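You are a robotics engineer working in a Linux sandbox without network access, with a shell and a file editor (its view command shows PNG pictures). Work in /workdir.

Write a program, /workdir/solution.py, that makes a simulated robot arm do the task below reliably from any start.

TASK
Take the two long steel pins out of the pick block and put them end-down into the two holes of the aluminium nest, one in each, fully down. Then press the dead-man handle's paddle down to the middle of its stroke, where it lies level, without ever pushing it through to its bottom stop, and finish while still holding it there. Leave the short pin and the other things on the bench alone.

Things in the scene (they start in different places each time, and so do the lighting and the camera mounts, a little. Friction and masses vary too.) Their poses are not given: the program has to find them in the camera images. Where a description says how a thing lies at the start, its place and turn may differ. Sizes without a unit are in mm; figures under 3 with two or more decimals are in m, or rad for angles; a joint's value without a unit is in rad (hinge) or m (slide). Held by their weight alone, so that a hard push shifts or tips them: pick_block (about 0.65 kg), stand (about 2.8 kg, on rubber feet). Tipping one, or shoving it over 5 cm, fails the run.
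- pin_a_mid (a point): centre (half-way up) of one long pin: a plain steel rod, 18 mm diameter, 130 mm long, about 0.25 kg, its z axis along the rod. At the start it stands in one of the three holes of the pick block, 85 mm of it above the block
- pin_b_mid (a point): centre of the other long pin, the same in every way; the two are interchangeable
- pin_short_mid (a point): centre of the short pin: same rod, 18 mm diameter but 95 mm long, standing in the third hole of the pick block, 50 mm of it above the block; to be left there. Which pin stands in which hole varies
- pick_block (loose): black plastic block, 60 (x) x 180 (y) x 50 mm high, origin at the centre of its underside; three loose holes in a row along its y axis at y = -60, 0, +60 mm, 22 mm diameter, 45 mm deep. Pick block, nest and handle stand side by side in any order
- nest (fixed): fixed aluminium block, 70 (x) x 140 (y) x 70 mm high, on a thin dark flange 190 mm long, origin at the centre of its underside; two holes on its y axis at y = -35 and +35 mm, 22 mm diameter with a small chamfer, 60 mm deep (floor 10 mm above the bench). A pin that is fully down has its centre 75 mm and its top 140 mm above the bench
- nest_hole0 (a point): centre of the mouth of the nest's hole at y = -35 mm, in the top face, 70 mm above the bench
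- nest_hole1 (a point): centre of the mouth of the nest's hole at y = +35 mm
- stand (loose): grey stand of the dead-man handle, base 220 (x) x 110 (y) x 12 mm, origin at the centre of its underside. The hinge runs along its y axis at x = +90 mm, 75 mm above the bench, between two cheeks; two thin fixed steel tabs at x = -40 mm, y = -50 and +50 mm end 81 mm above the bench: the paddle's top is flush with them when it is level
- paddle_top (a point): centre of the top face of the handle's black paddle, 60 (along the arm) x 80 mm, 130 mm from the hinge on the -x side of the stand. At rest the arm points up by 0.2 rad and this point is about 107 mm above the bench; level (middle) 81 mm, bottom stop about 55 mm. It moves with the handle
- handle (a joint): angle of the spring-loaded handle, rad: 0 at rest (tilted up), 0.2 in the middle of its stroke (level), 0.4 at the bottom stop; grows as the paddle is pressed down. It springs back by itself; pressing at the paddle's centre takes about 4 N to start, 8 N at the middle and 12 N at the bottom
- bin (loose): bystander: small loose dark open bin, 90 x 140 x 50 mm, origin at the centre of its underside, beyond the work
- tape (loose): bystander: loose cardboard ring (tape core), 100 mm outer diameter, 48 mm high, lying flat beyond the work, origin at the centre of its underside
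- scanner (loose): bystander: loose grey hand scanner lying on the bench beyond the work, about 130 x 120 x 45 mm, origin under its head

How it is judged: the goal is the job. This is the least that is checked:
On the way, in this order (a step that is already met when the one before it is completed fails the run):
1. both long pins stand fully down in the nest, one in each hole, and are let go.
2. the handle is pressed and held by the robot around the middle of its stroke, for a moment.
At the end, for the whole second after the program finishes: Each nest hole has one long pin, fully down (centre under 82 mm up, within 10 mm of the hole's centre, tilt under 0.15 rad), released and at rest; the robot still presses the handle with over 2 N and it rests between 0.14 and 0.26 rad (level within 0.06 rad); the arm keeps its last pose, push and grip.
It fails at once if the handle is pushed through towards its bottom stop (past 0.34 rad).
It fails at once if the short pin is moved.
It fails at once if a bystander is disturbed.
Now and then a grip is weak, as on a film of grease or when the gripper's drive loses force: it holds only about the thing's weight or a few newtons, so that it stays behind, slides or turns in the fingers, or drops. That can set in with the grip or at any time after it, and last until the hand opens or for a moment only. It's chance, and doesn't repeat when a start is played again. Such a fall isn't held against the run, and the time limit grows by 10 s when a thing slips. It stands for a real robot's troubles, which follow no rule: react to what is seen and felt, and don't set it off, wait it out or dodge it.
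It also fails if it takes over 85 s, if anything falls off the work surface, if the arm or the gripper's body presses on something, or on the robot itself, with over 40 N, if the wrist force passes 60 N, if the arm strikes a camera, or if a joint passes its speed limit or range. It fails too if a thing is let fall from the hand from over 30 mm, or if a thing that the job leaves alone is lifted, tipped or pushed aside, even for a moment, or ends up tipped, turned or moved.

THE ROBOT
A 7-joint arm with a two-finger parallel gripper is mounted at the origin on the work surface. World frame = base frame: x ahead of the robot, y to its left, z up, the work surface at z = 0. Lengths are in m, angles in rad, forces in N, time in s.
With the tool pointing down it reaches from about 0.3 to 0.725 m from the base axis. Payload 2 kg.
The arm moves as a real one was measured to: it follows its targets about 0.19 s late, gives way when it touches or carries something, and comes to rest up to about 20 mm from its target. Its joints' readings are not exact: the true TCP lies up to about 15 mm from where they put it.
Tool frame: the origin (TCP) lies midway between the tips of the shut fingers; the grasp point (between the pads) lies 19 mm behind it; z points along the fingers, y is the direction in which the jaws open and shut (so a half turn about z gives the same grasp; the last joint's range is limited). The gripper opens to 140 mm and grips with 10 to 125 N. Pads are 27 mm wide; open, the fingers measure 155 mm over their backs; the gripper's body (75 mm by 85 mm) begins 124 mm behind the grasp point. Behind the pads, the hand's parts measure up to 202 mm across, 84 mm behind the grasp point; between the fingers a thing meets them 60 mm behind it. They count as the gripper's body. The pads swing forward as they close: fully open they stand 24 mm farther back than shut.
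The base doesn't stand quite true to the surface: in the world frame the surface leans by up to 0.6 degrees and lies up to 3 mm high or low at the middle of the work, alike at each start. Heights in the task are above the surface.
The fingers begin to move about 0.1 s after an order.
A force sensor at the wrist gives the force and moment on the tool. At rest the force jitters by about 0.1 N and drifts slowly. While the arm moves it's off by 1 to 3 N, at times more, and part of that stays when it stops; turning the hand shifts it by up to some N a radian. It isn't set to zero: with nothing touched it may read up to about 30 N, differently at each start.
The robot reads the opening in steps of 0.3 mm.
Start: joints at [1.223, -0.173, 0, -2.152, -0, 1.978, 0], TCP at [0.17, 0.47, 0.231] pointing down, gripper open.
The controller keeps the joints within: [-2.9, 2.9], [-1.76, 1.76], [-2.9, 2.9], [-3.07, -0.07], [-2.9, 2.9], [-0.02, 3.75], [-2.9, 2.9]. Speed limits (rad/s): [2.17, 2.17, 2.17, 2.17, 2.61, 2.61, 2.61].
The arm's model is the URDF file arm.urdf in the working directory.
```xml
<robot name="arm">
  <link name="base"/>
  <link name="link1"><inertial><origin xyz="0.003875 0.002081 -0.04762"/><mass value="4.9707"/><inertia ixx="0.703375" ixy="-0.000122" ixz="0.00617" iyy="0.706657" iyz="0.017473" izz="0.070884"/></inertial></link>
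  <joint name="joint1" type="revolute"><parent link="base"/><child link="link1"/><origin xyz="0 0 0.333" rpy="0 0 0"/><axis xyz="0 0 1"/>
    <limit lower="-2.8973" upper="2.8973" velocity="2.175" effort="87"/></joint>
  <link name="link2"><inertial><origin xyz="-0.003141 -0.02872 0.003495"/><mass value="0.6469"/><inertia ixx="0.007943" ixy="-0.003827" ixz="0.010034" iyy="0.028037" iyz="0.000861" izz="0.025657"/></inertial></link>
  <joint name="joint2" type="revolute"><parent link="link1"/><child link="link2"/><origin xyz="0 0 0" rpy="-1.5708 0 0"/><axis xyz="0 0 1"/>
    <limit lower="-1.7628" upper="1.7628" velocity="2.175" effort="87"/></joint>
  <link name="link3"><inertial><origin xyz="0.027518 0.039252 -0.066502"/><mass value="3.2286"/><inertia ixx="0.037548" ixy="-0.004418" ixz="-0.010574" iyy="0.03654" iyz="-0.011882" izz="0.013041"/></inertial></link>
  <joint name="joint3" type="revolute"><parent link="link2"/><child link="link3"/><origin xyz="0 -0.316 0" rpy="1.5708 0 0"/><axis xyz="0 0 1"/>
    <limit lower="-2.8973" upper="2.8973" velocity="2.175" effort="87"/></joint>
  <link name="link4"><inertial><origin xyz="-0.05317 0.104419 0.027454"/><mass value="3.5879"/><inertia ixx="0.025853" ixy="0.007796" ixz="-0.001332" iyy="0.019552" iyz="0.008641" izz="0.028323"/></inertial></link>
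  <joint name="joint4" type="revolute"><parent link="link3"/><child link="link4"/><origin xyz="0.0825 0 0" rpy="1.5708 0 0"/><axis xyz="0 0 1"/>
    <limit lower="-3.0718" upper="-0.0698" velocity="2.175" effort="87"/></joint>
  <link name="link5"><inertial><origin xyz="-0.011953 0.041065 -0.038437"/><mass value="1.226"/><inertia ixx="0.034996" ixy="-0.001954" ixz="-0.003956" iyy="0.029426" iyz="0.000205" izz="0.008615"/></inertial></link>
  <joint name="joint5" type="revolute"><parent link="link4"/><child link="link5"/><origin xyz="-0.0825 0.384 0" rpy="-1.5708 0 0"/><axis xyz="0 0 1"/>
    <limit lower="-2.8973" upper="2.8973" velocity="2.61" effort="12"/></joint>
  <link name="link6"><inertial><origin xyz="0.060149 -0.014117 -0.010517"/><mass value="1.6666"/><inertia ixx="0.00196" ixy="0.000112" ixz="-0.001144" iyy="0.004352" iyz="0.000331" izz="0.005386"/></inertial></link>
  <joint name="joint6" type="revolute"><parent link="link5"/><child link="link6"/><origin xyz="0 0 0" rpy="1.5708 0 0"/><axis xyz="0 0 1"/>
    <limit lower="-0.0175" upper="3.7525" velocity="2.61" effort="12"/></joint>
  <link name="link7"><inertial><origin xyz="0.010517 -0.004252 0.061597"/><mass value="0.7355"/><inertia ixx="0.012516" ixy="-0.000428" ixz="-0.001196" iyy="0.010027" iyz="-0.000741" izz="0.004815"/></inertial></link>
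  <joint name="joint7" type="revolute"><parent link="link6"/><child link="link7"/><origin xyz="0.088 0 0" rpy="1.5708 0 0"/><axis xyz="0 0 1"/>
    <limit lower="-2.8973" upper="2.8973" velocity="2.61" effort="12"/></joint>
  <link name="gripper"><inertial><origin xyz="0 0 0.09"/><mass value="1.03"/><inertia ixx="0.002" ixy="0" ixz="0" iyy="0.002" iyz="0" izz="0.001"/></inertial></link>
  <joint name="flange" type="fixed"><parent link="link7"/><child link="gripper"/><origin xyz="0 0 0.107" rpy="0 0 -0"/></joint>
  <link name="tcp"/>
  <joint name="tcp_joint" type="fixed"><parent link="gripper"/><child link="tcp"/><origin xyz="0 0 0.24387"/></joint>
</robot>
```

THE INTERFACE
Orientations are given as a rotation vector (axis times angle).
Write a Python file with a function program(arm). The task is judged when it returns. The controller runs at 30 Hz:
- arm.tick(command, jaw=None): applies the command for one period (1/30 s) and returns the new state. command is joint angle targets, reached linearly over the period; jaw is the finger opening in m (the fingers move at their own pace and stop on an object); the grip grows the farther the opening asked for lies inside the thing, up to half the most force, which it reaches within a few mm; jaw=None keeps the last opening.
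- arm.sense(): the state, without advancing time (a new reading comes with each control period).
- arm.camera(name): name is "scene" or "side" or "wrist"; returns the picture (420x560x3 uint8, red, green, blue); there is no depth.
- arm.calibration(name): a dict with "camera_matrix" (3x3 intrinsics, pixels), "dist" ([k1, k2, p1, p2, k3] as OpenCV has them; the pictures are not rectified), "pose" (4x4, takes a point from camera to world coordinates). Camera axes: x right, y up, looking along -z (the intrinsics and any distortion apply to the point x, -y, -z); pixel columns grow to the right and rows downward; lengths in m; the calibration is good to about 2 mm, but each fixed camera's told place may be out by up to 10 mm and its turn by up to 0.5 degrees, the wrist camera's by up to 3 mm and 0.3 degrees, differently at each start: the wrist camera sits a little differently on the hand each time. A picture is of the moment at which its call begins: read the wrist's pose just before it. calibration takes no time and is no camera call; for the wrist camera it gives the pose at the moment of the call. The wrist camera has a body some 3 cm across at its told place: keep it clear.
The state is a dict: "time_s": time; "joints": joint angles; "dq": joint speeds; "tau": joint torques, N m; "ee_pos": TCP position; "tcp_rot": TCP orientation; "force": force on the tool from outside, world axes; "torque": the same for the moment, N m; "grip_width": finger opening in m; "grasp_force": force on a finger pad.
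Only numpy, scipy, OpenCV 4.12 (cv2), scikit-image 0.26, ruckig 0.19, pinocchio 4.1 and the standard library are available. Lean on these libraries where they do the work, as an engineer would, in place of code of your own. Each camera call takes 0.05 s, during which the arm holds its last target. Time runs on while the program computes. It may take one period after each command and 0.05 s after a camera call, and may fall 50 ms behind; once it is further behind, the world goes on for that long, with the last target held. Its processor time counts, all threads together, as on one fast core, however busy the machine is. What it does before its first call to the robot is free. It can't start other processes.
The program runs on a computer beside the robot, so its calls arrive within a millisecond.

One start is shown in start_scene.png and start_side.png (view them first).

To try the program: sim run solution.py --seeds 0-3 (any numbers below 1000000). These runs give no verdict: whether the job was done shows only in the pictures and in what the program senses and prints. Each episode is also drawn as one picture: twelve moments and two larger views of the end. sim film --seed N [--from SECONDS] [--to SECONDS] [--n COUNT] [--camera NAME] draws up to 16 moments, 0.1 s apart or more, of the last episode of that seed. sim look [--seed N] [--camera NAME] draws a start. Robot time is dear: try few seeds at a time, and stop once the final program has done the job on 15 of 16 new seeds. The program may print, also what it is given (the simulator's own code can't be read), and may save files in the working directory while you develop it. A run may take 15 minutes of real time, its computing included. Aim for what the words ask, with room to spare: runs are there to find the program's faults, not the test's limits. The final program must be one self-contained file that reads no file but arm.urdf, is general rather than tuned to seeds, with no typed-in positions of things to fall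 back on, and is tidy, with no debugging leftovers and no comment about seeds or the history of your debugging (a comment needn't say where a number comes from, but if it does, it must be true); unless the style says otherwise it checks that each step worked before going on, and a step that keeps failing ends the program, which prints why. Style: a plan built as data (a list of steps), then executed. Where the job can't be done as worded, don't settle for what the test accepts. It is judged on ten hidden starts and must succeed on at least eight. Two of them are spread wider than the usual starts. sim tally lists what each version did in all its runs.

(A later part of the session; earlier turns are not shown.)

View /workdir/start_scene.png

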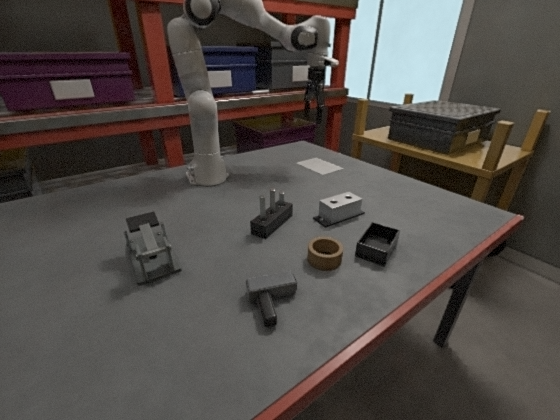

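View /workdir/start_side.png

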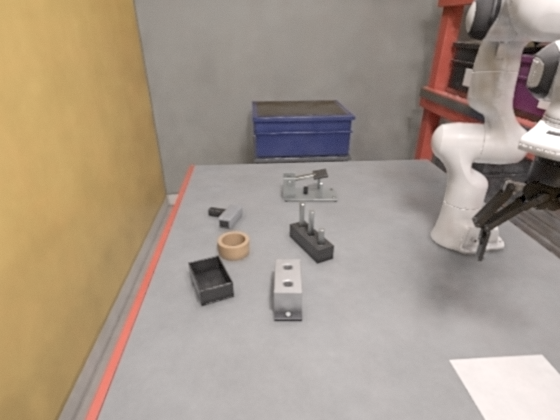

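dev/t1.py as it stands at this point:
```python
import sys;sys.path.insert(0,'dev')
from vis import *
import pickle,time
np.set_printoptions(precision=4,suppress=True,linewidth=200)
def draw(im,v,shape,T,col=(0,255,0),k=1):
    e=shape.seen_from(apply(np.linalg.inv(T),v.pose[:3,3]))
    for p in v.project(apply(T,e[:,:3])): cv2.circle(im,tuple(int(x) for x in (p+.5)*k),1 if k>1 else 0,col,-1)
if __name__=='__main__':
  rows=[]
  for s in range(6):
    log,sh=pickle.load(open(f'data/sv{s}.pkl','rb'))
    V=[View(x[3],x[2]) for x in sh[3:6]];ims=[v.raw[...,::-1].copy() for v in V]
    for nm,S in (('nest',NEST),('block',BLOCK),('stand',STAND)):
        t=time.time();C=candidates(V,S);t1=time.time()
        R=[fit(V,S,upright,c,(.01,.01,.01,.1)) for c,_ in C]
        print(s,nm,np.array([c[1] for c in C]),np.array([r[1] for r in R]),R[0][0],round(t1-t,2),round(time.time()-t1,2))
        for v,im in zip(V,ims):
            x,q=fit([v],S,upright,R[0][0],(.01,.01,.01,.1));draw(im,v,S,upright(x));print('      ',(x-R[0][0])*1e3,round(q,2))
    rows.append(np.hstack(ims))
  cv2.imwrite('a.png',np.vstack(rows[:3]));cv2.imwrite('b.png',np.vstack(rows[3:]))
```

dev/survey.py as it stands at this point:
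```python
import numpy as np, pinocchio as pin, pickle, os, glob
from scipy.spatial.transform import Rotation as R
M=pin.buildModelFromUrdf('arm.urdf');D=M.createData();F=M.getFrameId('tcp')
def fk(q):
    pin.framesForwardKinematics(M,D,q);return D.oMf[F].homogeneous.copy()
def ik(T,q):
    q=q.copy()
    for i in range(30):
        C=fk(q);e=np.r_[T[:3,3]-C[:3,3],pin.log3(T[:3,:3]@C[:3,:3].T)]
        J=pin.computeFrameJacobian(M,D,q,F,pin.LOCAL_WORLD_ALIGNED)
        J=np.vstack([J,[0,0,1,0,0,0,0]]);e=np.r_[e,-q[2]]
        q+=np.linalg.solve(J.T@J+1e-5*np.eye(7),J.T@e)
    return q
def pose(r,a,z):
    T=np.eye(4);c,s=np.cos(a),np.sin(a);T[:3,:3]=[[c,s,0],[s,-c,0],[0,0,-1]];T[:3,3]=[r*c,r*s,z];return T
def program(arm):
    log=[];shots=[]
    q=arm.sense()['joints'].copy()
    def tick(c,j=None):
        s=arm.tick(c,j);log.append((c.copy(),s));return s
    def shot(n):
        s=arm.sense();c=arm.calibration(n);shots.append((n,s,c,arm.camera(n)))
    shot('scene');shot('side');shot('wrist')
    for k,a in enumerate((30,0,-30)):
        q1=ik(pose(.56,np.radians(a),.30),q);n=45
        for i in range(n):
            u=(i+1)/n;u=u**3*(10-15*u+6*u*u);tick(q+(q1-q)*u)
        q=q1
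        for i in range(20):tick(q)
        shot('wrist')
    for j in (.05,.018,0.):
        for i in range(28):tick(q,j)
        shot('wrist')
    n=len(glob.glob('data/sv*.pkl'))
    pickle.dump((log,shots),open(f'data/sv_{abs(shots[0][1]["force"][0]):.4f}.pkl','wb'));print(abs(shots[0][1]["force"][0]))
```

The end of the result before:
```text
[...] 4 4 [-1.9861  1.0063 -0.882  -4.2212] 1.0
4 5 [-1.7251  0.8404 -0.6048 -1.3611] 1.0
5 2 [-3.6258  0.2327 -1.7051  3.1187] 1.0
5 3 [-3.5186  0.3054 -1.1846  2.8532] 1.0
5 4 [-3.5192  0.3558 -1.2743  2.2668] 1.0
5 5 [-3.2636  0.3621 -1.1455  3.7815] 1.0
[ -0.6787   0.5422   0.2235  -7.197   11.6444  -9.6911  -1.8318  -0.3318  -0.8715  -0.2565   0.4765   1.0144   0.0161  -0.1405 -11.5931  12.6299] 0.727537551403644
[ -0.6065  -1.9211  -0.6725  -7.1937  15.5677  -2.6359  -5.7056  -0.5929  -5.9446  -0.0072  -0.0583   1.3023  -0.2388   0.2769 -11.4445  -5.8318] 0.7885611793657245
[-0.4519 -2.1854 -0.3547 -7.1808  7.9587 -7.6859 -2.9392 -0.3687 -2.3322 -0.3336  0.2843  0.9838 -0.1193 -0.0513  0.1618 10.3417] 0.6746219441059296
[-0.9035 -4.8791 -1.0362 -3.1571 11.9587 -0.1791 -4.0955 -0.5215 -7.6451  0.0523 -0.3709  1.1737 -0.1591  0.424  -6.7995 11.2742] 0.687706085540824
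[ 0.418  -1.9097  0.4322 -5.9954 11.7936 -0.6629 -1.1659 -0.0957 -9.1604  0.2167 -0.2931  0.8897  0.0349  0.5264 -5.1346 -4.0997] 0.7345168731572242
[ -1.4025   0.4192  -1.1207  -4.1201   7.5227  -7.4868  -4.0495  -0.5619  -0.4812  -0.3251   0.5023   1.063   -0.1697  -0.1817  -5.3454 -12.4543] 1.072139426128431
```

```bash
cd /workdir; cat >> dev/t3.py <<'E'
def allres(z):
    return np.concatenate([np.r_[res(d,z[4+25*i:29+25*i]*sig,z[:4]*.01),z[4+25*i:29+25*i]] for i,d in enumerate(DATA)]+[z[:4]*.3])
r=least_squares(allres,np.zeros(4+25*6),loss='soft_l1',f_scale=.5,max_nfev=25);z=r.x;print('intr',z[:4]*.01)
ims=[]
for i,d in enumerate(DATA):
    x=z[4+25*i:29+25*i]*sig;rr=res(d,x,z[:4]*.01);print(x[:16]*1e3,rr.std(),np.median(abs(rr)))
    j=0
    for k,v,q,X,e,f,n in d[0]:
        r_=rr[j:j+len(e)];j+=len(e)
        if k==0:g={'top':(e[:,2]>.06)&(np.maximum(abs(e[:,0])/.035,abs(e[:,1])/.07)>.99),'hole':(e[:,2]>.06)&(np.maximum(abs(e[:,0])/.035,abs(e[:,1])/.07)<.99),'fl-':(e[:,2]<.01)&(e[:,1]<0),'fl+':(e[:,2]<.01)&(e[:,1]>0)}
        elif k==1:g={'pad':(e[:,2]>.09)&(e[:,0]<-.006),'base':e[:,2]<.02,'l-':(e[:,2]>.05)&(e[:,0]>0)&(e[:,1]<0),'l+':(e[:,2]>.05)&(e[:,0]>0)&(e[:,1]>0)}
        else:g={'btop':e[:,2]>.04,'bbot':e[:,2]<.04}
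        print('    ',{a:(round(float(np.median(r_[m])),2),round(float(r_[m].std()),2)) for a,m in g.items() if m.sum()>3})
E
OMP_NUM_THREADS=1 python dev/t3.py 2>/dev/null | tail -n +31
```

```text
intr [ 0.0277 -0.0072  0.0244  0.0031]
[ -0.3004  -7.6676   0.3648   1.5849  13.888  -27.14    -0.4766  -0.1181  -0.0377  -1.9686   0.5504   0.6771   0.0972  -2.147  -12.2247  12.3145] 0.6961888829250199 0.43320829850227205
     {'top': (0.42, 0.67), 'hole': (-0.66, 1.07), 'fl-': (1.8, 0.11), 'fl+': (-0.55, 0.56)}
     {'top': (0.16, 0.57), 'hole': (-0.44, 0.5), 'fl+': (0.14, 0.15)}
     {'pad': (0.05, 0.76), 'base': (-0.42, 0.92), 'l-': (-0.56, 0.11), 'l+': (0.01, 0.23)}
     {'pad': (-0.16, 0.64), 'base': (0.51, 0.75), 'l-': (0.32, 0.12)}
     {'btop': (-0.17, 0.27)}
     {'btop': (-0.15, 0.5), 'bbot': (0.42, 0.3)}
[ -0.3283 -17.4123  -0.4522  -2.0973  16.9171 -19.2784  -2.7309  -0.3339  -6.9165  -0.6854   0.2426   0.8735  -0.1063  -0.3785  -8.5931  -4.4689] 0.7669951857717751 0.4444599163631565
     {'top': (0.54, 0.54), 'hole': (-0.77, 0.79), 'fl-': (-0.36, 0.2)}
     {'pad': (-0.46, 1.17), 'base': (0.31, 1.08), 'l-': (-0.98, 0.06), 'l+': (0.37, 0.12)}
     {'pad': (0.55, 0.68), 'base': (0.17, 0.8), 'l-': (0.09, 0.1)}
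     {'btop': (-0.11, 0.42), 'bbot': (0.19, 0.72)}
     {'btop': (-0.32, 0.45), 'bbot': (0.17, 0.18)}
     {'btop': (-0.25, 0.58), 'bbot': (0.02, 0.14)}
[ -0.2415 -19.8359  -0.1291  -1.764    8.804  -26.4406   0.6489   0.0282  -1.8803  -0.734    0.2896   0.4975   0.1886  -0.4114  -2.539    6.0223] 0.6578569034250318 0.431093838081524
     {'top': (0.36, 0.32), 'hole': (-0.9, 0.56), 'fl-': (-0.57, 0.11), 'fl+': (1.09, 0.67)}
     {'top': (0.82, 0.69), 'hole': (-0.38, 0.64), 'fl-': (0.15, 0.45), 'fl+': (0.46, 0.28)}
     {'top': (0.82, 0.43), 'hole': (-0.71, 0.45), 'fl+': (-0.17, 0.12)}
     {'pad': (-0.1, 0.55), 'base': (-0.05, 0.55), 'l-': (-0.7, 0.38), 'l+': (0.36, 0.4)}
     {'btop': (0.02, 0.62), 'bbot': (0.36, 0.11)}
     {'btop': (-0.19, 0.32), 'bbot': (-0.2, 0.09)}
[ -0.6904 -24.0438  -0.862   -2.4117  16.1504 -11.5316  -4.7332  -0.4974  -9.545   -0.6375   0.2209   1.003   -0.172   -0.2604  -5.1339   3.3543] 0.6907341263009733 0.38899663672381046
     {'top': (0.4, 0.39), 'hole': (-1.04, 0.9), 'fl-': (0.95, 0.23)}
     {'pad': (0.07, 0.49), 'base': (0.47, 0.72), 'l-': (-0.34, 0.12), 'l+': (0.93, 0.18)}
     {'btop': (-0.16, 0.3), 'bbot': (-0.45, 0.17)}
     {'btop': (-0.31, 0.8)}
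     {'btop': (0.38, 0.55), 'bbot': (-0.23, 0.57)}
[  0.4282 -17.7308   0.4359  -2.202   13.3796 -22.2646   1.2025   0.1709  -5.2088  -0.6691   0.254    0.4663   0.2342  -0.366   -8.1113  -1.9622] 0.7015598118877135 0.3629560867689913
     {'top': (-0.02, 0.41), 'hole': (-0.62, 0.8), 'fl+': (-0.95, 0.69)}
     {'top': (0.46, 0.41), 'hole': (-0.72, 0.78), 'fl+': (0.12, 0.17)}
     {'pad': (-0.12, 0.55), 'base': (0.12, 1.21), 'l-': (-1.69, 0.5), 'l+': (-0.39, 0.17)}
     {'pad': (-0.04, 0.62), 'base': (-0.56, 1.07), 'l-': (-0.04, 0.86), 'l+': (0.71, 0.19)}
     {'btop': (-0.07, 0.39)}
     {'btop': (0.04, 0.28), 'bbot': (0.06, 0.59)}
[ -0.8075 -11.2534  -0.6093   1.3466   7.4375 -23.8002   0.7178  -0.0064  -0.1197  -1.9042   0.5202   0.4783   0.2069  -1.4939  -9.8134 -11.2765] 1.0026111253534036 0.463480019430205
     {'top': (0.48, 0.6), 'hole': (-0.67, 0.56), 'fl-': (-0.17, 0.11), 'fl+': (0.36, 0.32)}
     {'top': (0.31, 0.75), 'hole': (-0.46, 0.79), 'fl+': (-0.4, 0.96)}
     {'pad': (-1.61, 0.9), 'base': (0.53, 2.57)}
     {'pad': (-0.01, 0.46), 'base': (0.43, 1.27), 'l-': (-0.31, 0.33), 'l+': (0.41, 0.43)}
     {'pad': (0.15, 1.13), 'base': (0.21, 0.88), 'l-': (-0.05, 0.27), 'l+': (1.71, 0.16)}
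     {'btop': (-0.25, 0.57), 'bbot': (0.19, 0.24)}
     {'btop': (-0.11, 0.47), 'bbot': (-0.26, 0.07)}
```

```bash
cd /workdir; cat > dev/rob.py <<'E'
import pinocchio as pin
import ruckig
DT = 1 / 30
JOINT_STIFFNESS = np.diag([40.0, 30, 50, 25, 35, 25, 10])
JOINT_DAMPING = np.diag([4.0, 6, 5, 5, 3, 2, 1])
FLANGE_STIFFNESS = np.diag([400.0] * 3 + [15.0] * 3)
FLANGE_DAMPING = np.diag([37.0] * 3 + [2.0] * 3)
FRICTION = np.array([0.93, 1.07, 0.68, 0.95, 0.82, 0.72, 0.53])
TORQUE_BIAS = np.array([-0.07, -1.69, 0.46, 1.05, -0.05, -0.19, 0.0])

def tool_frame(pose):
    return upright(pose) @ frame(rotvec=(np.pi, 0, 0)) @ frame(rotvec=(0, pose[4], 0))

class Robot:
    def __init__(self, arm):
        self.model = pin.buildModelFromUrdf("arm.urdf")
        self.data = self.model.createData()
        self.tcp, self.flange = self.model.getFrameId("tcp"), self.model.getFrameId("gripper")
        self.arm = arm
        self.state = arm.sense()
        self.path = [self.state["joints"].copy()] * 5
        self.integral, self.slide = np.zeros(7), np.zeros(7)
        T = self.hand()
        self.pose = np.r_[T[:3, 3], np.arctan2(T[1, 0], T[0, 0]), 0.0]
        self.jaw = None
    def hand(self):
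        return frame(self.state["ee_pos"], self.state["tcp_rot"])
    def jacobian(self, q, frame_id):
        return pin.computeFrameJacobian(self.model, self.data, q, frame_id, pin.LOCAL_WORLD_ALIGNED)
    def solve(self, pose, q, rounds=3):
        goal = tool_frame(pose)
        for _ in range(rounds):
            J = self.jacobian(q, self.tcp)
            T = pin.updateFramePlacement(self.model, self.data, self.tcp)
            error = np.r_[goal[:3, 3] - T.translation, pin.log3(goal[:3, :3] @ T.rotation.T)]
            J = np.vstack([J, 0.05 * np.eye(7)[2]])
            q = q + np.linalg.solve(J.T @ J + 1e-5 * np.eye(7), J.T @ np.r_[error, -0.05 * q[2]])
        return q
    def tick(self):
        path = self.path = self.path[1:] + [self.solve(self.pose, self.path[-1])]
        q = self.state["joints"]
        accel = (path[4] - 2 * path[3] + path[2]) / DT ** 2
        speed = (path[4] - path[3]) / DT + accel * DT / 2
        error = 0.6 * path[1] + 0.4 * path[0] - q
        error_rate = (path[1] - path[0]) / DT - self.state["dq"]
        J = self.jacobian(q, self.flange)
        stiffness = JOINT_STIFFNESS + J.T @ FLANGE_STIFFNESS @ J
        damping = JOINT_DAMPING + J.T @ FLANGE_DAMPING @ J
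        self.slide += 0.55 * (np.clip(speed / 0.006 + (error + 0.09 * error_rate) / 0.001, -1, 1) - self.slide)
        self.integral = np.clip(self.integral + 2.5 * DT * stiffness @ np.clip(error, -0.003, 0.003), -6, 6)
        torque = (pin.crba(self.model, self.data, q) @ accel + damping @ speed + TORQUE_BIAS + 0.92 * FRICTION * self.slide + self.integral)
        self.state = self.arm.tick(path[4] + 0.45 * error + np.linalg.solve(stiffness, torque), self.jaw)
    def wait(self, seconds):
        for _ in range(round(seconds / DT)):
            self.tick()
    def move(self, goal, speed=0.4, accel=1.0, until=None):
        start, goal = self.pose.copy(), np.array(goal, float)
        length = max(np.linalg.norm(goal[:3] - start[:3]), 0.3 * np.linalg.norm(goal[3:] - start[3:]), 1e-6)
        spec, profile = ruckig.InputParameter(1), ruckig.Trajectory(1)
        spec.target_position = [length]
        spec.max_velocity, spec.max_acceleration, spec.max_jerk = [speed], [accel], [4 * accel]
        ruckig.Ruckig(1).calculate(spec, profile)
        for t in np.arange(DT, profile.duration + DT, DT):
            self.pose = start + (goal - start) * profile.at_time(min(t, profile.duration))[0][0] / length
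            self.tick()
            if until and until():
                return True
        return False
E
cat > dev/rec.py <<'E'
import pickle,os
class Rec:
    def __init__(s,arm): s.a=arm;s.log=[];s.shots=[];s.key='%.3f'%abs(arm.sense()['force'][0])
    def tick(s,c,jaw=None):
        st=s.a.tick(c,jaw);s.log.append((np.array(c),st,jaw));return st
    def sense(s): return s.a.sense()
    def calibration(s,n): return s.a.calibration(n)
    def camera(s,n):
        st=s.a.sense();c=s.a.calibration(n);im=s.a.camera(n);s.shots.append((n,st,c,im));return im
    def save(s,tag): pickle.dump((s.log,s.shots),open(f'data/{tag}_{s.key}.pkl','wb'));print('saved',f'data/{tag}_{s.key}.pkl')
E
cat > dev/g1.py <<'E'
def program(arm):
    arm=Rec(arm);r=Robot(arm);np.set_printoptions(precision=2,suppress=True)
    def look():
        r.wait(.4);c=arm.calibration('wrist');print(round(r.state['time_s'],1),(r.state['ee_pos']-r.pose[:3])*1e3,pin.log3(r.hand()[:3,:3].T@tool_frame(r.pose)[:3,:3])*1e3);return View(arm.camera('wrist'),c)
    look();V=[]
    for a in (.55,0,-.55):
        r.move((.58*np.cos(a),.58*np.sin(a),.33,a,0));V.append(look())
    n=candidates(V,NEST)[0][0];n,_=fit(V,NEST,upright,n,(.01,.01,.01,.1));b=np.arctan2(n[1],n[0])
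    y=b+(n[3]-b+np.pi/2)%np.pi-np.pi/2
    for dx,dy,z,dyaw,p in ((.05,0,.2,0,0),(.05,0,.12,0,0),(.05,.1,.12,0,0),(.05,-.1,.12,0,0),(.11,0,.12,0,0),(.03,0,.13,0,.4),(.03,0,.13,0,-.4),(.05,0,.12,np.pi/2,0),(.0,0,.17,np.pi/2,0),(.05,0,.13,np.pi/2,.4),(.05,0,.12,-np.pi/2,0),(0,0,.17,-np.pi/2,0)):
        w=y+dyaw;d=upright((0,0,0,w))[:2,:2]@[dx,dy];r.move((*(n[:2]+d),z+.05,w,p));look()
    arm.save('g1')
E
cat dev/vis.py dev/rob.py dev/rec.py dev/g1.py > dev/run_g1.py; sim run dev/run_g1.py --seeds 2-3
```

```text
seed 2: ran (28.51 s, 0.14 s of it while the program computed)
  peaks (forces smoothed over 0.04 s; joint_speed as a share of its limit): {'wrist_N': 9.86, 'joint_speed': 0.78}
  printed:
    0.4 [ 0.07  0.14 -0.04] [-0.01  1.75 -0.06]
    2.5 [-0.32 -0.72 -0.08] [0.03 1.47 0.7 ]
    4.4 [ 0.02 -0.29  0.12] [ 0.   -0.75 -0.56]
    6.3 [-0.24 -0.18  0.07] [ 0.04 -0.39  0.42]
    8.4 [-0.39  0.47 -0.23] [0.08 1.13 0.41]
    9.7 [-0.11  0.32 -0.42] [0.08 1.02 0.19]
    11.1 [-0.01  0.27  0.04] [-0.06 -0.38  0.75]
    12.7 [ 0.11 -0.28  0.16] [ 0.07 -0.04 -0.75]
    14.2 [-0.46  0.27 -0.27] [0.27 0.6  0.94]
    15.6 [ 2.96 -0.72  8.6 ] [ -2.27 -10.85  -4.08]
    17.3 [-0.3  -0.03  0.32] [-0.77  0.13 -1.05]
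    19.7 [ 0.06 -0.63  0.62] [ 0.56  0.51 -2.36]
    20.9 [-0.13  0.48  0.29] [1.17 0.28 1.  ]
    22.4 [-0.67  0.25  0.05] [-0.57  1.24  0.07]
    25.9 [ 0.37 -0.24  0.08] [ 0.49 -1.05  2.22]
    27.2 [ 0.07 -0.74  0.16] [-0.8  -0.29 -0.67]
    saved data/g1_0.290.pkl
seed 3: stopped at 16.67 s: joint 3 passed its speed limit (16.67 s, 0.13 s of it while the program computed)
  peaks (forces smoothed over 0.04 s; joint_speed as a share of its limit): {'wrist_N': 43.63, 'joint_speed': 1.17}
  printed:
    0.4 [0.07 0.16 0.01] [-0.    1.7   0.01]
    2.5 [-0.37 -0.71 -0.12] [0.04 1.6  0.83]
    4.4 [-0.05 -0.25  0.07] [ 0.01 -0.58 -0.54]
    6.3 [-0.23 -0.18  0.08] [-0.01 -0.43  0.41]
    8.0 [-0.21  0.57 -0.5 ] [-0.75  2.09 -0.46]
    9.3 [ 0.2   0.09 -0.04] [ 0.04  0.2  -0.47]
    10.7 [ 0.41 -0.15 -0.08] [-0.06 -0.59  1.03]
    12.3 [-1.13  0.66 -1.25] [-1.89  2.99 -0.91]
    13.8 [0.31 0.34 0.13] [-0.26 -0.16  1.03]
    15.2 [ -5.76   3.65 -32.92] [-9.66 34.28 -3.07]
seed 2 drawn, picture: /workdir/pics/film_11_2.png
seed 3 drawn, picture: /workdir/pics/film_11_3.png
2 run
```

```bash
cd /workdir; cat > dev/t4.py <<'E'
import sys;sys.path.insert(0,'dev')
from t1 import *
from survey import fk
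log,sh=pickle.load(open('data/g1_0.290.pkl','rb'))
V=[View(x[3],x[2]) for x in sh]
n=candidates(V[1:4],NEST)[0][0];n,_=fit(V[1:4],NEST,upright,n,(.01,.01,.01,.1));print(n)
TOP=Shape([rectangle(.07,.14,.07,.003)]);ims=[];obs=[]
for v,s in list(zip(V,sh))[1:]:
    x,q=fit([v],NEST,upright,n,(.01,.01,.01,.1),(14,8,5,3,2))
    pl=lambda x:upright(x)@frame((0,0,.07),(x[4],x[5],0))@frame((0,0,-.07))
    x2,q2=fit([v],TOP,pl,np.r_[x,0,0],(.01,.01,.01,.1,.03,.03),(3,2,2));print((x-n)*1e3,round(q,2),(x2-np.r_[n,0,0])*1e3,round(q2,2))
    k=2;im=cv2.resize(v.raw[...,::-1],None,fx=k,fy=k,interpolation=cv2.INTER_CUBIC);draw(im,v,NEST,pl(x2),k=k)
    c=np.clip(v.project(apply(pl(x2),[0,0,.07]))*k,210,[1120-210,840-210]).astype(int);ims.append(im[c[1]-210:c[1]+210,c[0]-210:c[0]+210])
    f,nn,w,fr=v.match(moved(pl(x2),TOP.edges),2);ok=w>.8
    obs.append((v,s[1],np.linalg.inv(fk(s[1]['joints']))@v.pose,TOP.edges[ok,:3],f[ok],nn[ok]))
ims=ims[3:];cv2.imwrite('a.png',np.vstack([np.hstack(ims[i:i+4]) for i in (0,4,8)]))
def res(x):
    r=[]
    for v,st,X,e,f,nn in obs:
        K0,d0=v.K.copy(),v.dist.copy();v.K=K0.copy();v.K[[0,1],[0,1]]*=1+x[19];v.K[:2,2]+=x[21:23];v.dist=d0+x[20]
        v.pose=fk(st['joints']+x[:7]+x[25:32]*st['tau'])@X@frame(x[7:10],x[10:13]);T=upright(n+x[13:17])@frame(rotvec=(x[17],x[18],0))
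        r.append(((v.project(apply(T,e*[1+x[23],1+x[24],1]))-f)*nn).sum(1));v.K,v.dist=K0,d0
    return r
for nm,a,b,c in (('base',0,0,0),('dims',0,1,0),('intr',1,1,0),('flex',0,1,1),('both',1,1,1)):
    sig=np.r_[[.01]*7,[.003]*3,[.004]*3,.02,.02,.02,.05,.01,.01,.02*a,.02*a,3*a,3*a,.01*b,.01*b,[.001*c]*7]
    r=least_squares(lambda x:np.r_[np.concatenate(res(x*sig)),x*.5],np.zeros(32),loss='soft_l1',f_scale=.5);x=r.x*sig
    print(nm,'q',x[:7]*1e3,'mount',x[7:13]*1e3,'obj',x[13:19]*1e3,'\n intr',x[19:23],x[23:25],x[25:]*1e3,'\n',np.array([a.std() for a in res(x)]).round(2),np.concatenate(res(x)).std())
E
OMP_NUM_THREADS=1 python dev/t4.py 2>/dev/null
```

View /workdir/a.png

```text
[ 0.586  -0.002  -0.0036  2.8206]
[-1.5778  6.1238  8.67    1.3113] 0.85 [ -1.123    4.9394   6.6028  -9.0805  16.1811 -18.8368] 1.0
[-1.4841 -0.3996  7.9749 -2.8512] 0.74 [ -1.2414  -0.4723   6.7882   2.3887  -9.086  -87.9373] 0.99
[-2.1673 -0.947  -7.7061  1.7359] 0.86 [ -0.4694   1.5383 -13.8183   2.6516   0.0194   7.2998] 0.99
[-3.2444  0.6022  7.8383  3.0814] 0.66 [-4.0524  1.2281  9.0457  6.9725  3.7683 -2.5781] 0.72
[-2.9217  1.6691  8.3337 -2.3768] 0.64 [-2.0309  1.6235  8.8305  3.1699  5.0169 -0.7593] 0.68
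[-3.1808  1.8535  4.0251  1.0414] 0.51 [ -2.6044   2.4413   0.4507  -3.653   80.7197 -57.3615] 0.89
[-3.1391  0.4971  6.9368  9.166 ] 0.56 [ -2.2707   1.6855  -1.0039  -0.1372 -81.7628   3.0444] 0.82
[-4.3718  2.0207  6.5669  4.5699] 0.72 [-4.216   2.2199  7.3906  4.4685  5.0294 56.1125] 0.87
[-3.6299  6.2499 10.9303 10.2528] 0.8 [ -4.0702   6.7482  10.6005   7.011   10.8711 -67.9125] 0.96
[-5.3667  0.2382  4.7862  0.9645] 0.75 [-5.2768  0.4198  5.451   2.2733  5.0095 24.4178] 0.92
[-3.7628  2.652  -2.4102  1.1306] 0.56 [-4.2185  2.423  -6.9557  8.2527 36.0725  7.5492] 0.81
[-3.8807  2.6788  8.5648  8.3026] 0.66 [ -4.34     2.9705   5.676   13.8635 -39.0277   0.1606] 0.72
[-3.5964 10.5843 -6.4496  2.7149] 0.65 [-3.1711 12.0926 -7.7074  3.7483  6.317   5.252 ] 0.81
[-4.1293  2.551  -5.5703  3.6563] 0.64 [-3.8401  3.6782 -5.9255  7.5804 27.3469  9.2969] 0.81
[-4.7781 -0.0289  4.8744  5.1941] 0.63 [-5.3724 -4.2295 -6.0132  3.296  14.4177  6.5157] 0.81
base q [ -2.9541   1.1753  17.4686 -16.8619  12.2889   4.9188  -8.7073] mount [-0.3121  3.5538  1.4058 13.2242  0.0268 -1.1592] obj [-16.6887  17.8753  -3.043   24.336   -4.9939 -81.2212] 
 intr [0. 0. 0. 0.] [0. 0.] [0. 0. 0. 0. 0. 0. 0.] 
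 [0.28 0.62 0.43 0.7  1.52 1.22 1.52 1.   0.69 0.56 0.9  0.84 0.97 0.9  0.69] 1.0742781648810793
dims q [-2.0702 14.0732  8.5596 -3.7143 13.2729 -4.8265 -9.215 ] mount [ 0.8392  0.0058  0.6167  2.8432 -2.2747 -1.8356] obj [-11.8945  11.2752  -3.5682  15.559    4.2164   2.1566] 
 intr [ 0. -0.  0. -0.] [-0.0366  0.0066] [0. 0. 0. 0. 0. 0. 0.] 
 [0.2  0.3  0.22 0.3  0.38 0.29 0.65 0.97 0.45 1.32 0.42 0.49 0.53 0.35 0.35] 0.6280184011649081
intr q [-2.0743 10.7421  8.5404 -5.1889 13.4132 -3.7668 -9.2258] mount [ 0.9001  0.0456  3.3803  3.5859 -3.3547 -2.0401] obj [-11.2602  11.376   -2.6583  15.4201   2.5789   2.9882] 
 intr [-0.0086  0.0056 -0.3308 -0.1171] [-0.0358  0.0071] [0. 0. 0. 0. 0. 0. 0.] 
 [0.24 0.29 0.22 0.32 0.37 0.27 0.6  0.92 0.42 1.3  0.42 0.49 0.5  0.37 0.36] 0.619651666634762
flex q [ -1.9261 -13.5143   6.9106 -15.6146  13.9103  -6.4372  -9.3214] mount [ 1.1376 -0.2717 -0.0129  1.0823 -3.0353 -2.0653] obj [-14.1929  10.5542   2.8908  13.7907   3.1955   4.7068] 
 intr [0. 0. 0. 0.] [-0.0397  0.0016] [ 0.0913 -0.2791 -0.1389 -0.017   0.0951  0.4283  0.148 ] 
 [0.19 0.28 0.22 0.3  0.33 0.27 0.59 0.85 0.35 0.96 0.44 0.49 0.5  0.33 0.28] 0.5451937334484827
both q [ -1.9769  -6.4243   7.3409 -14.0166  13.9709  -5.6579  -9.5519] mount [ 1.2478  0.1172 -0.0862 -1.4368 -3.6475 -2.189 ] obj [-14.9048  10.8816   0.0241  14.2881   3.4602   0.8621] 
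 intr [-0.0006  0.0037 -0.1214  1.3649] [-0.0403  0.0008] [ 0.0867 -0.2635 -0.1575 -0.0177  0.1827  0.4443  0.4001] 
 [0.23 0.28 0.22 0.31 0.33 0.26 0.58 0.8  0.37 0.97 0.43 0.49 0.49 0.33 0.29] 0.541483980529038
```

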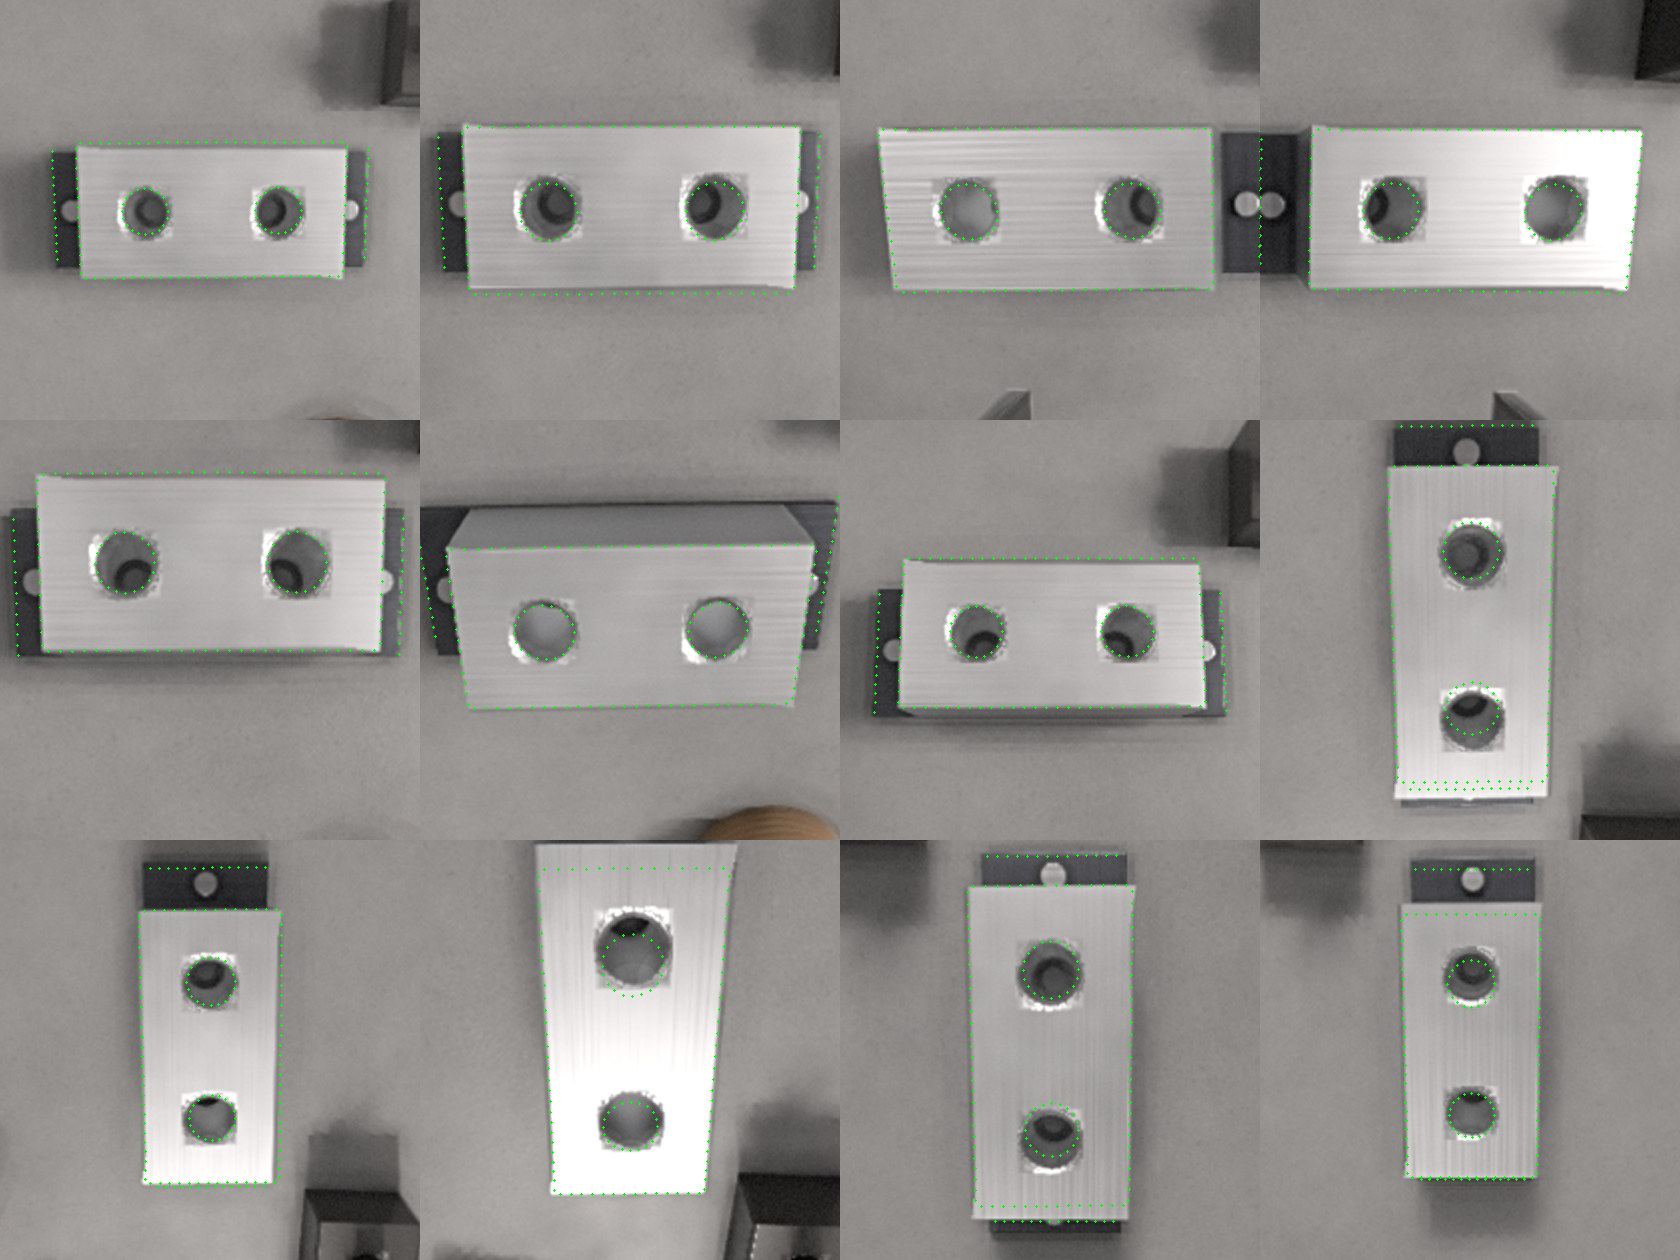

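```bash
cd /workdir; cat > dev/t5.py <<'E'
import sys;sys.path.insert(0,'dev')
from t1 import *
from survey import fk
log,sh=pickle.load(open('data/g1_0.290.pkl','rb'))
V=[View(x[3],x[2]) for x in sh][1:];sh=sh[1:];X=[np.linalg.inv(fk(s[1]['joints']))@v.pose for v,s in zip(V,sh)]
n=np.array([ 0.586,-0.002,-0.0036,2.8206])
def model(d):
    w,l,r,fl,fw,fz=np.array([.067,.14,.0135,.095,.0335,.006])+d
    def seg(a,b,n):
        return segment(a,b,np.linalg.norm(np.subtract(a,b))/n)
    c=[(w/2,l/2,.07),(-w/2,l/2,.07),(-w/2,-l/2,.07),(w/2,-l/2,.07)]
    return np.vstack([seg(c[i-1],c[i],(40,20)[i%2]) for i in range(4)]+[circle(0,-.035,.07,r),circle(0,.035,.07,r)]+[seg((-fw,s*fl,fz),(fw,s*fl,fz),10) for s in (1,-1)]+[seg((s*fw,t*.08,fz),(s*fw,t*fl,fz),4) for s in (1,-1) for t in (1,-1)])
def setup(x):
    for v,s,Xi in zip(V,sh,X):v.pose=fk(s[1]['joints']+x[:7]+x[25:32]*s[1]['tau'])@Xi@frame(x[7:10],x[10:13])
    return moved(upright(n+x[13:17])@frame(rotvec=(x[17],x[18],0)),model(x[19:25]))
for flex in (0,1):
  sig=np.r_[[.01]*7,[.003]*3,[.004]*3,.02,.02,.02,.05,.01,.01,[.003]*6,[.001*flex]*7]
  x=np.r_[np.array([-2.07,14.07,8.56,-3.7,13.27,-4.8,-9.2,.84,0,.6,2.8,-2.27,-1.8,-11.9,11.3,-3.57,15.56,4.2,2.2])*1e-3,np.zeros(13)]
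  for reach in (6,4,3,2,2):
    E=setup(x);ob=[]
    for v in V:
        f,nn,w,fr=v.match(E,reach);S=Shape([model(x[19:25])],[((-.033,-.07,0),(.033,.07,.0695))]);vis=S.seen_from(apply(np.linalg.inv(upright(n+x[13:17])),v.pose[:3,3]))
        ok=(w>.8)&np.array([(np.abs(vis-e).sum(1)<1e-9).any() for e in S.edges]);ob.append((ok,f[ok],nn[ok]))
    def res(x):
        E=setup(x);return [((v.project(E[ok,:3])-f)*nn).sum(1) for v,(ok,f,nn) in zip(V,ob)]
    r=least_squares(lambda x:np.r_[np.concatenate(res(x*sig)),x*.5],x/np.maximum(sig,1e-9),loss='cauchy',f_scale=.5);x=r.x*sig
  print('q',x[:7]*1e3,'mount',x[7:13]*1e3,'obj',x[13:19]*1e3,'\n dims',x[19:25]*1e3,x[25:]*1e3,'\n',np.array([np.median(abs(a)) for a in res(x)]).round(2))
E=setup(x);ims=[]
for v in V[3:]:
    k=3;im=cv2.resize(v.raw[...,::-1],None,fx=k,fy=k,interpolation=cv2.INTER_CUBIC);draw(im,v,Shape([E]),np.eye(4),k=k)
    c=np.clip(v.project(E[:120,:3].mean(0))*k,290,[1680-290,1260-290]).astype(int);ims.append(im[c[1]-290:c[1]+290,c[0]-290:c[0]+290])
cv2.imwrite('a.png',np.vstack([np.hstack([ims[j] for j in i]) for i in ((1,4,5),(7,9,10))]))
E
OMP_NUM_THREADS=1 python dev/t5.py 2>&1 | grep -v Warn
```

View /workdir/a.png

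```text
q [-1.6831  9.4818  6.507  -4.1496 12.7308 -7.597  -8.6251] mount [ 0.6512 -0.6396  0.3735  1.1177 -1.6312 -1.3118] obj [-12.7938   9.6688  -1.677   13.576   13.4987  -3.87  ] 
 dims [ 0.3765  1.2171 -0.7561 -0.2714  1.5599  3.5198] [0. 0. 0. 0. 0. 0. 0.] 
 [0.49 0.15 0.22 0.22 0.25 0.27 0.41 0.3  0.34 0.27 0.3  0.35 0.52 0.23 0.23]
q [-1.8305 10.2624  8.0671 -0.5393 12.6733 -5.2205 -9.2991] mount [ 0.5213 -0.7084  0.6057  0.984  -1.2962 -1.2603] obj [-13.4789  10.6357  -2.8914  15.3575  12.336   -4.624 ] 
 dims [ 0.3068  1.0483 -0.802  -0.3371  1.5311  3.4741] [-0.0946  0.0076 -0.0984 -0.2694  0.3236  0.043   0.4977] 
 [0.46 0.18 0.23 0.23 0.23 0.26 0.38 0.3  0.29 0.22 0.35 0.33 0.59 0.24 0.21]
```

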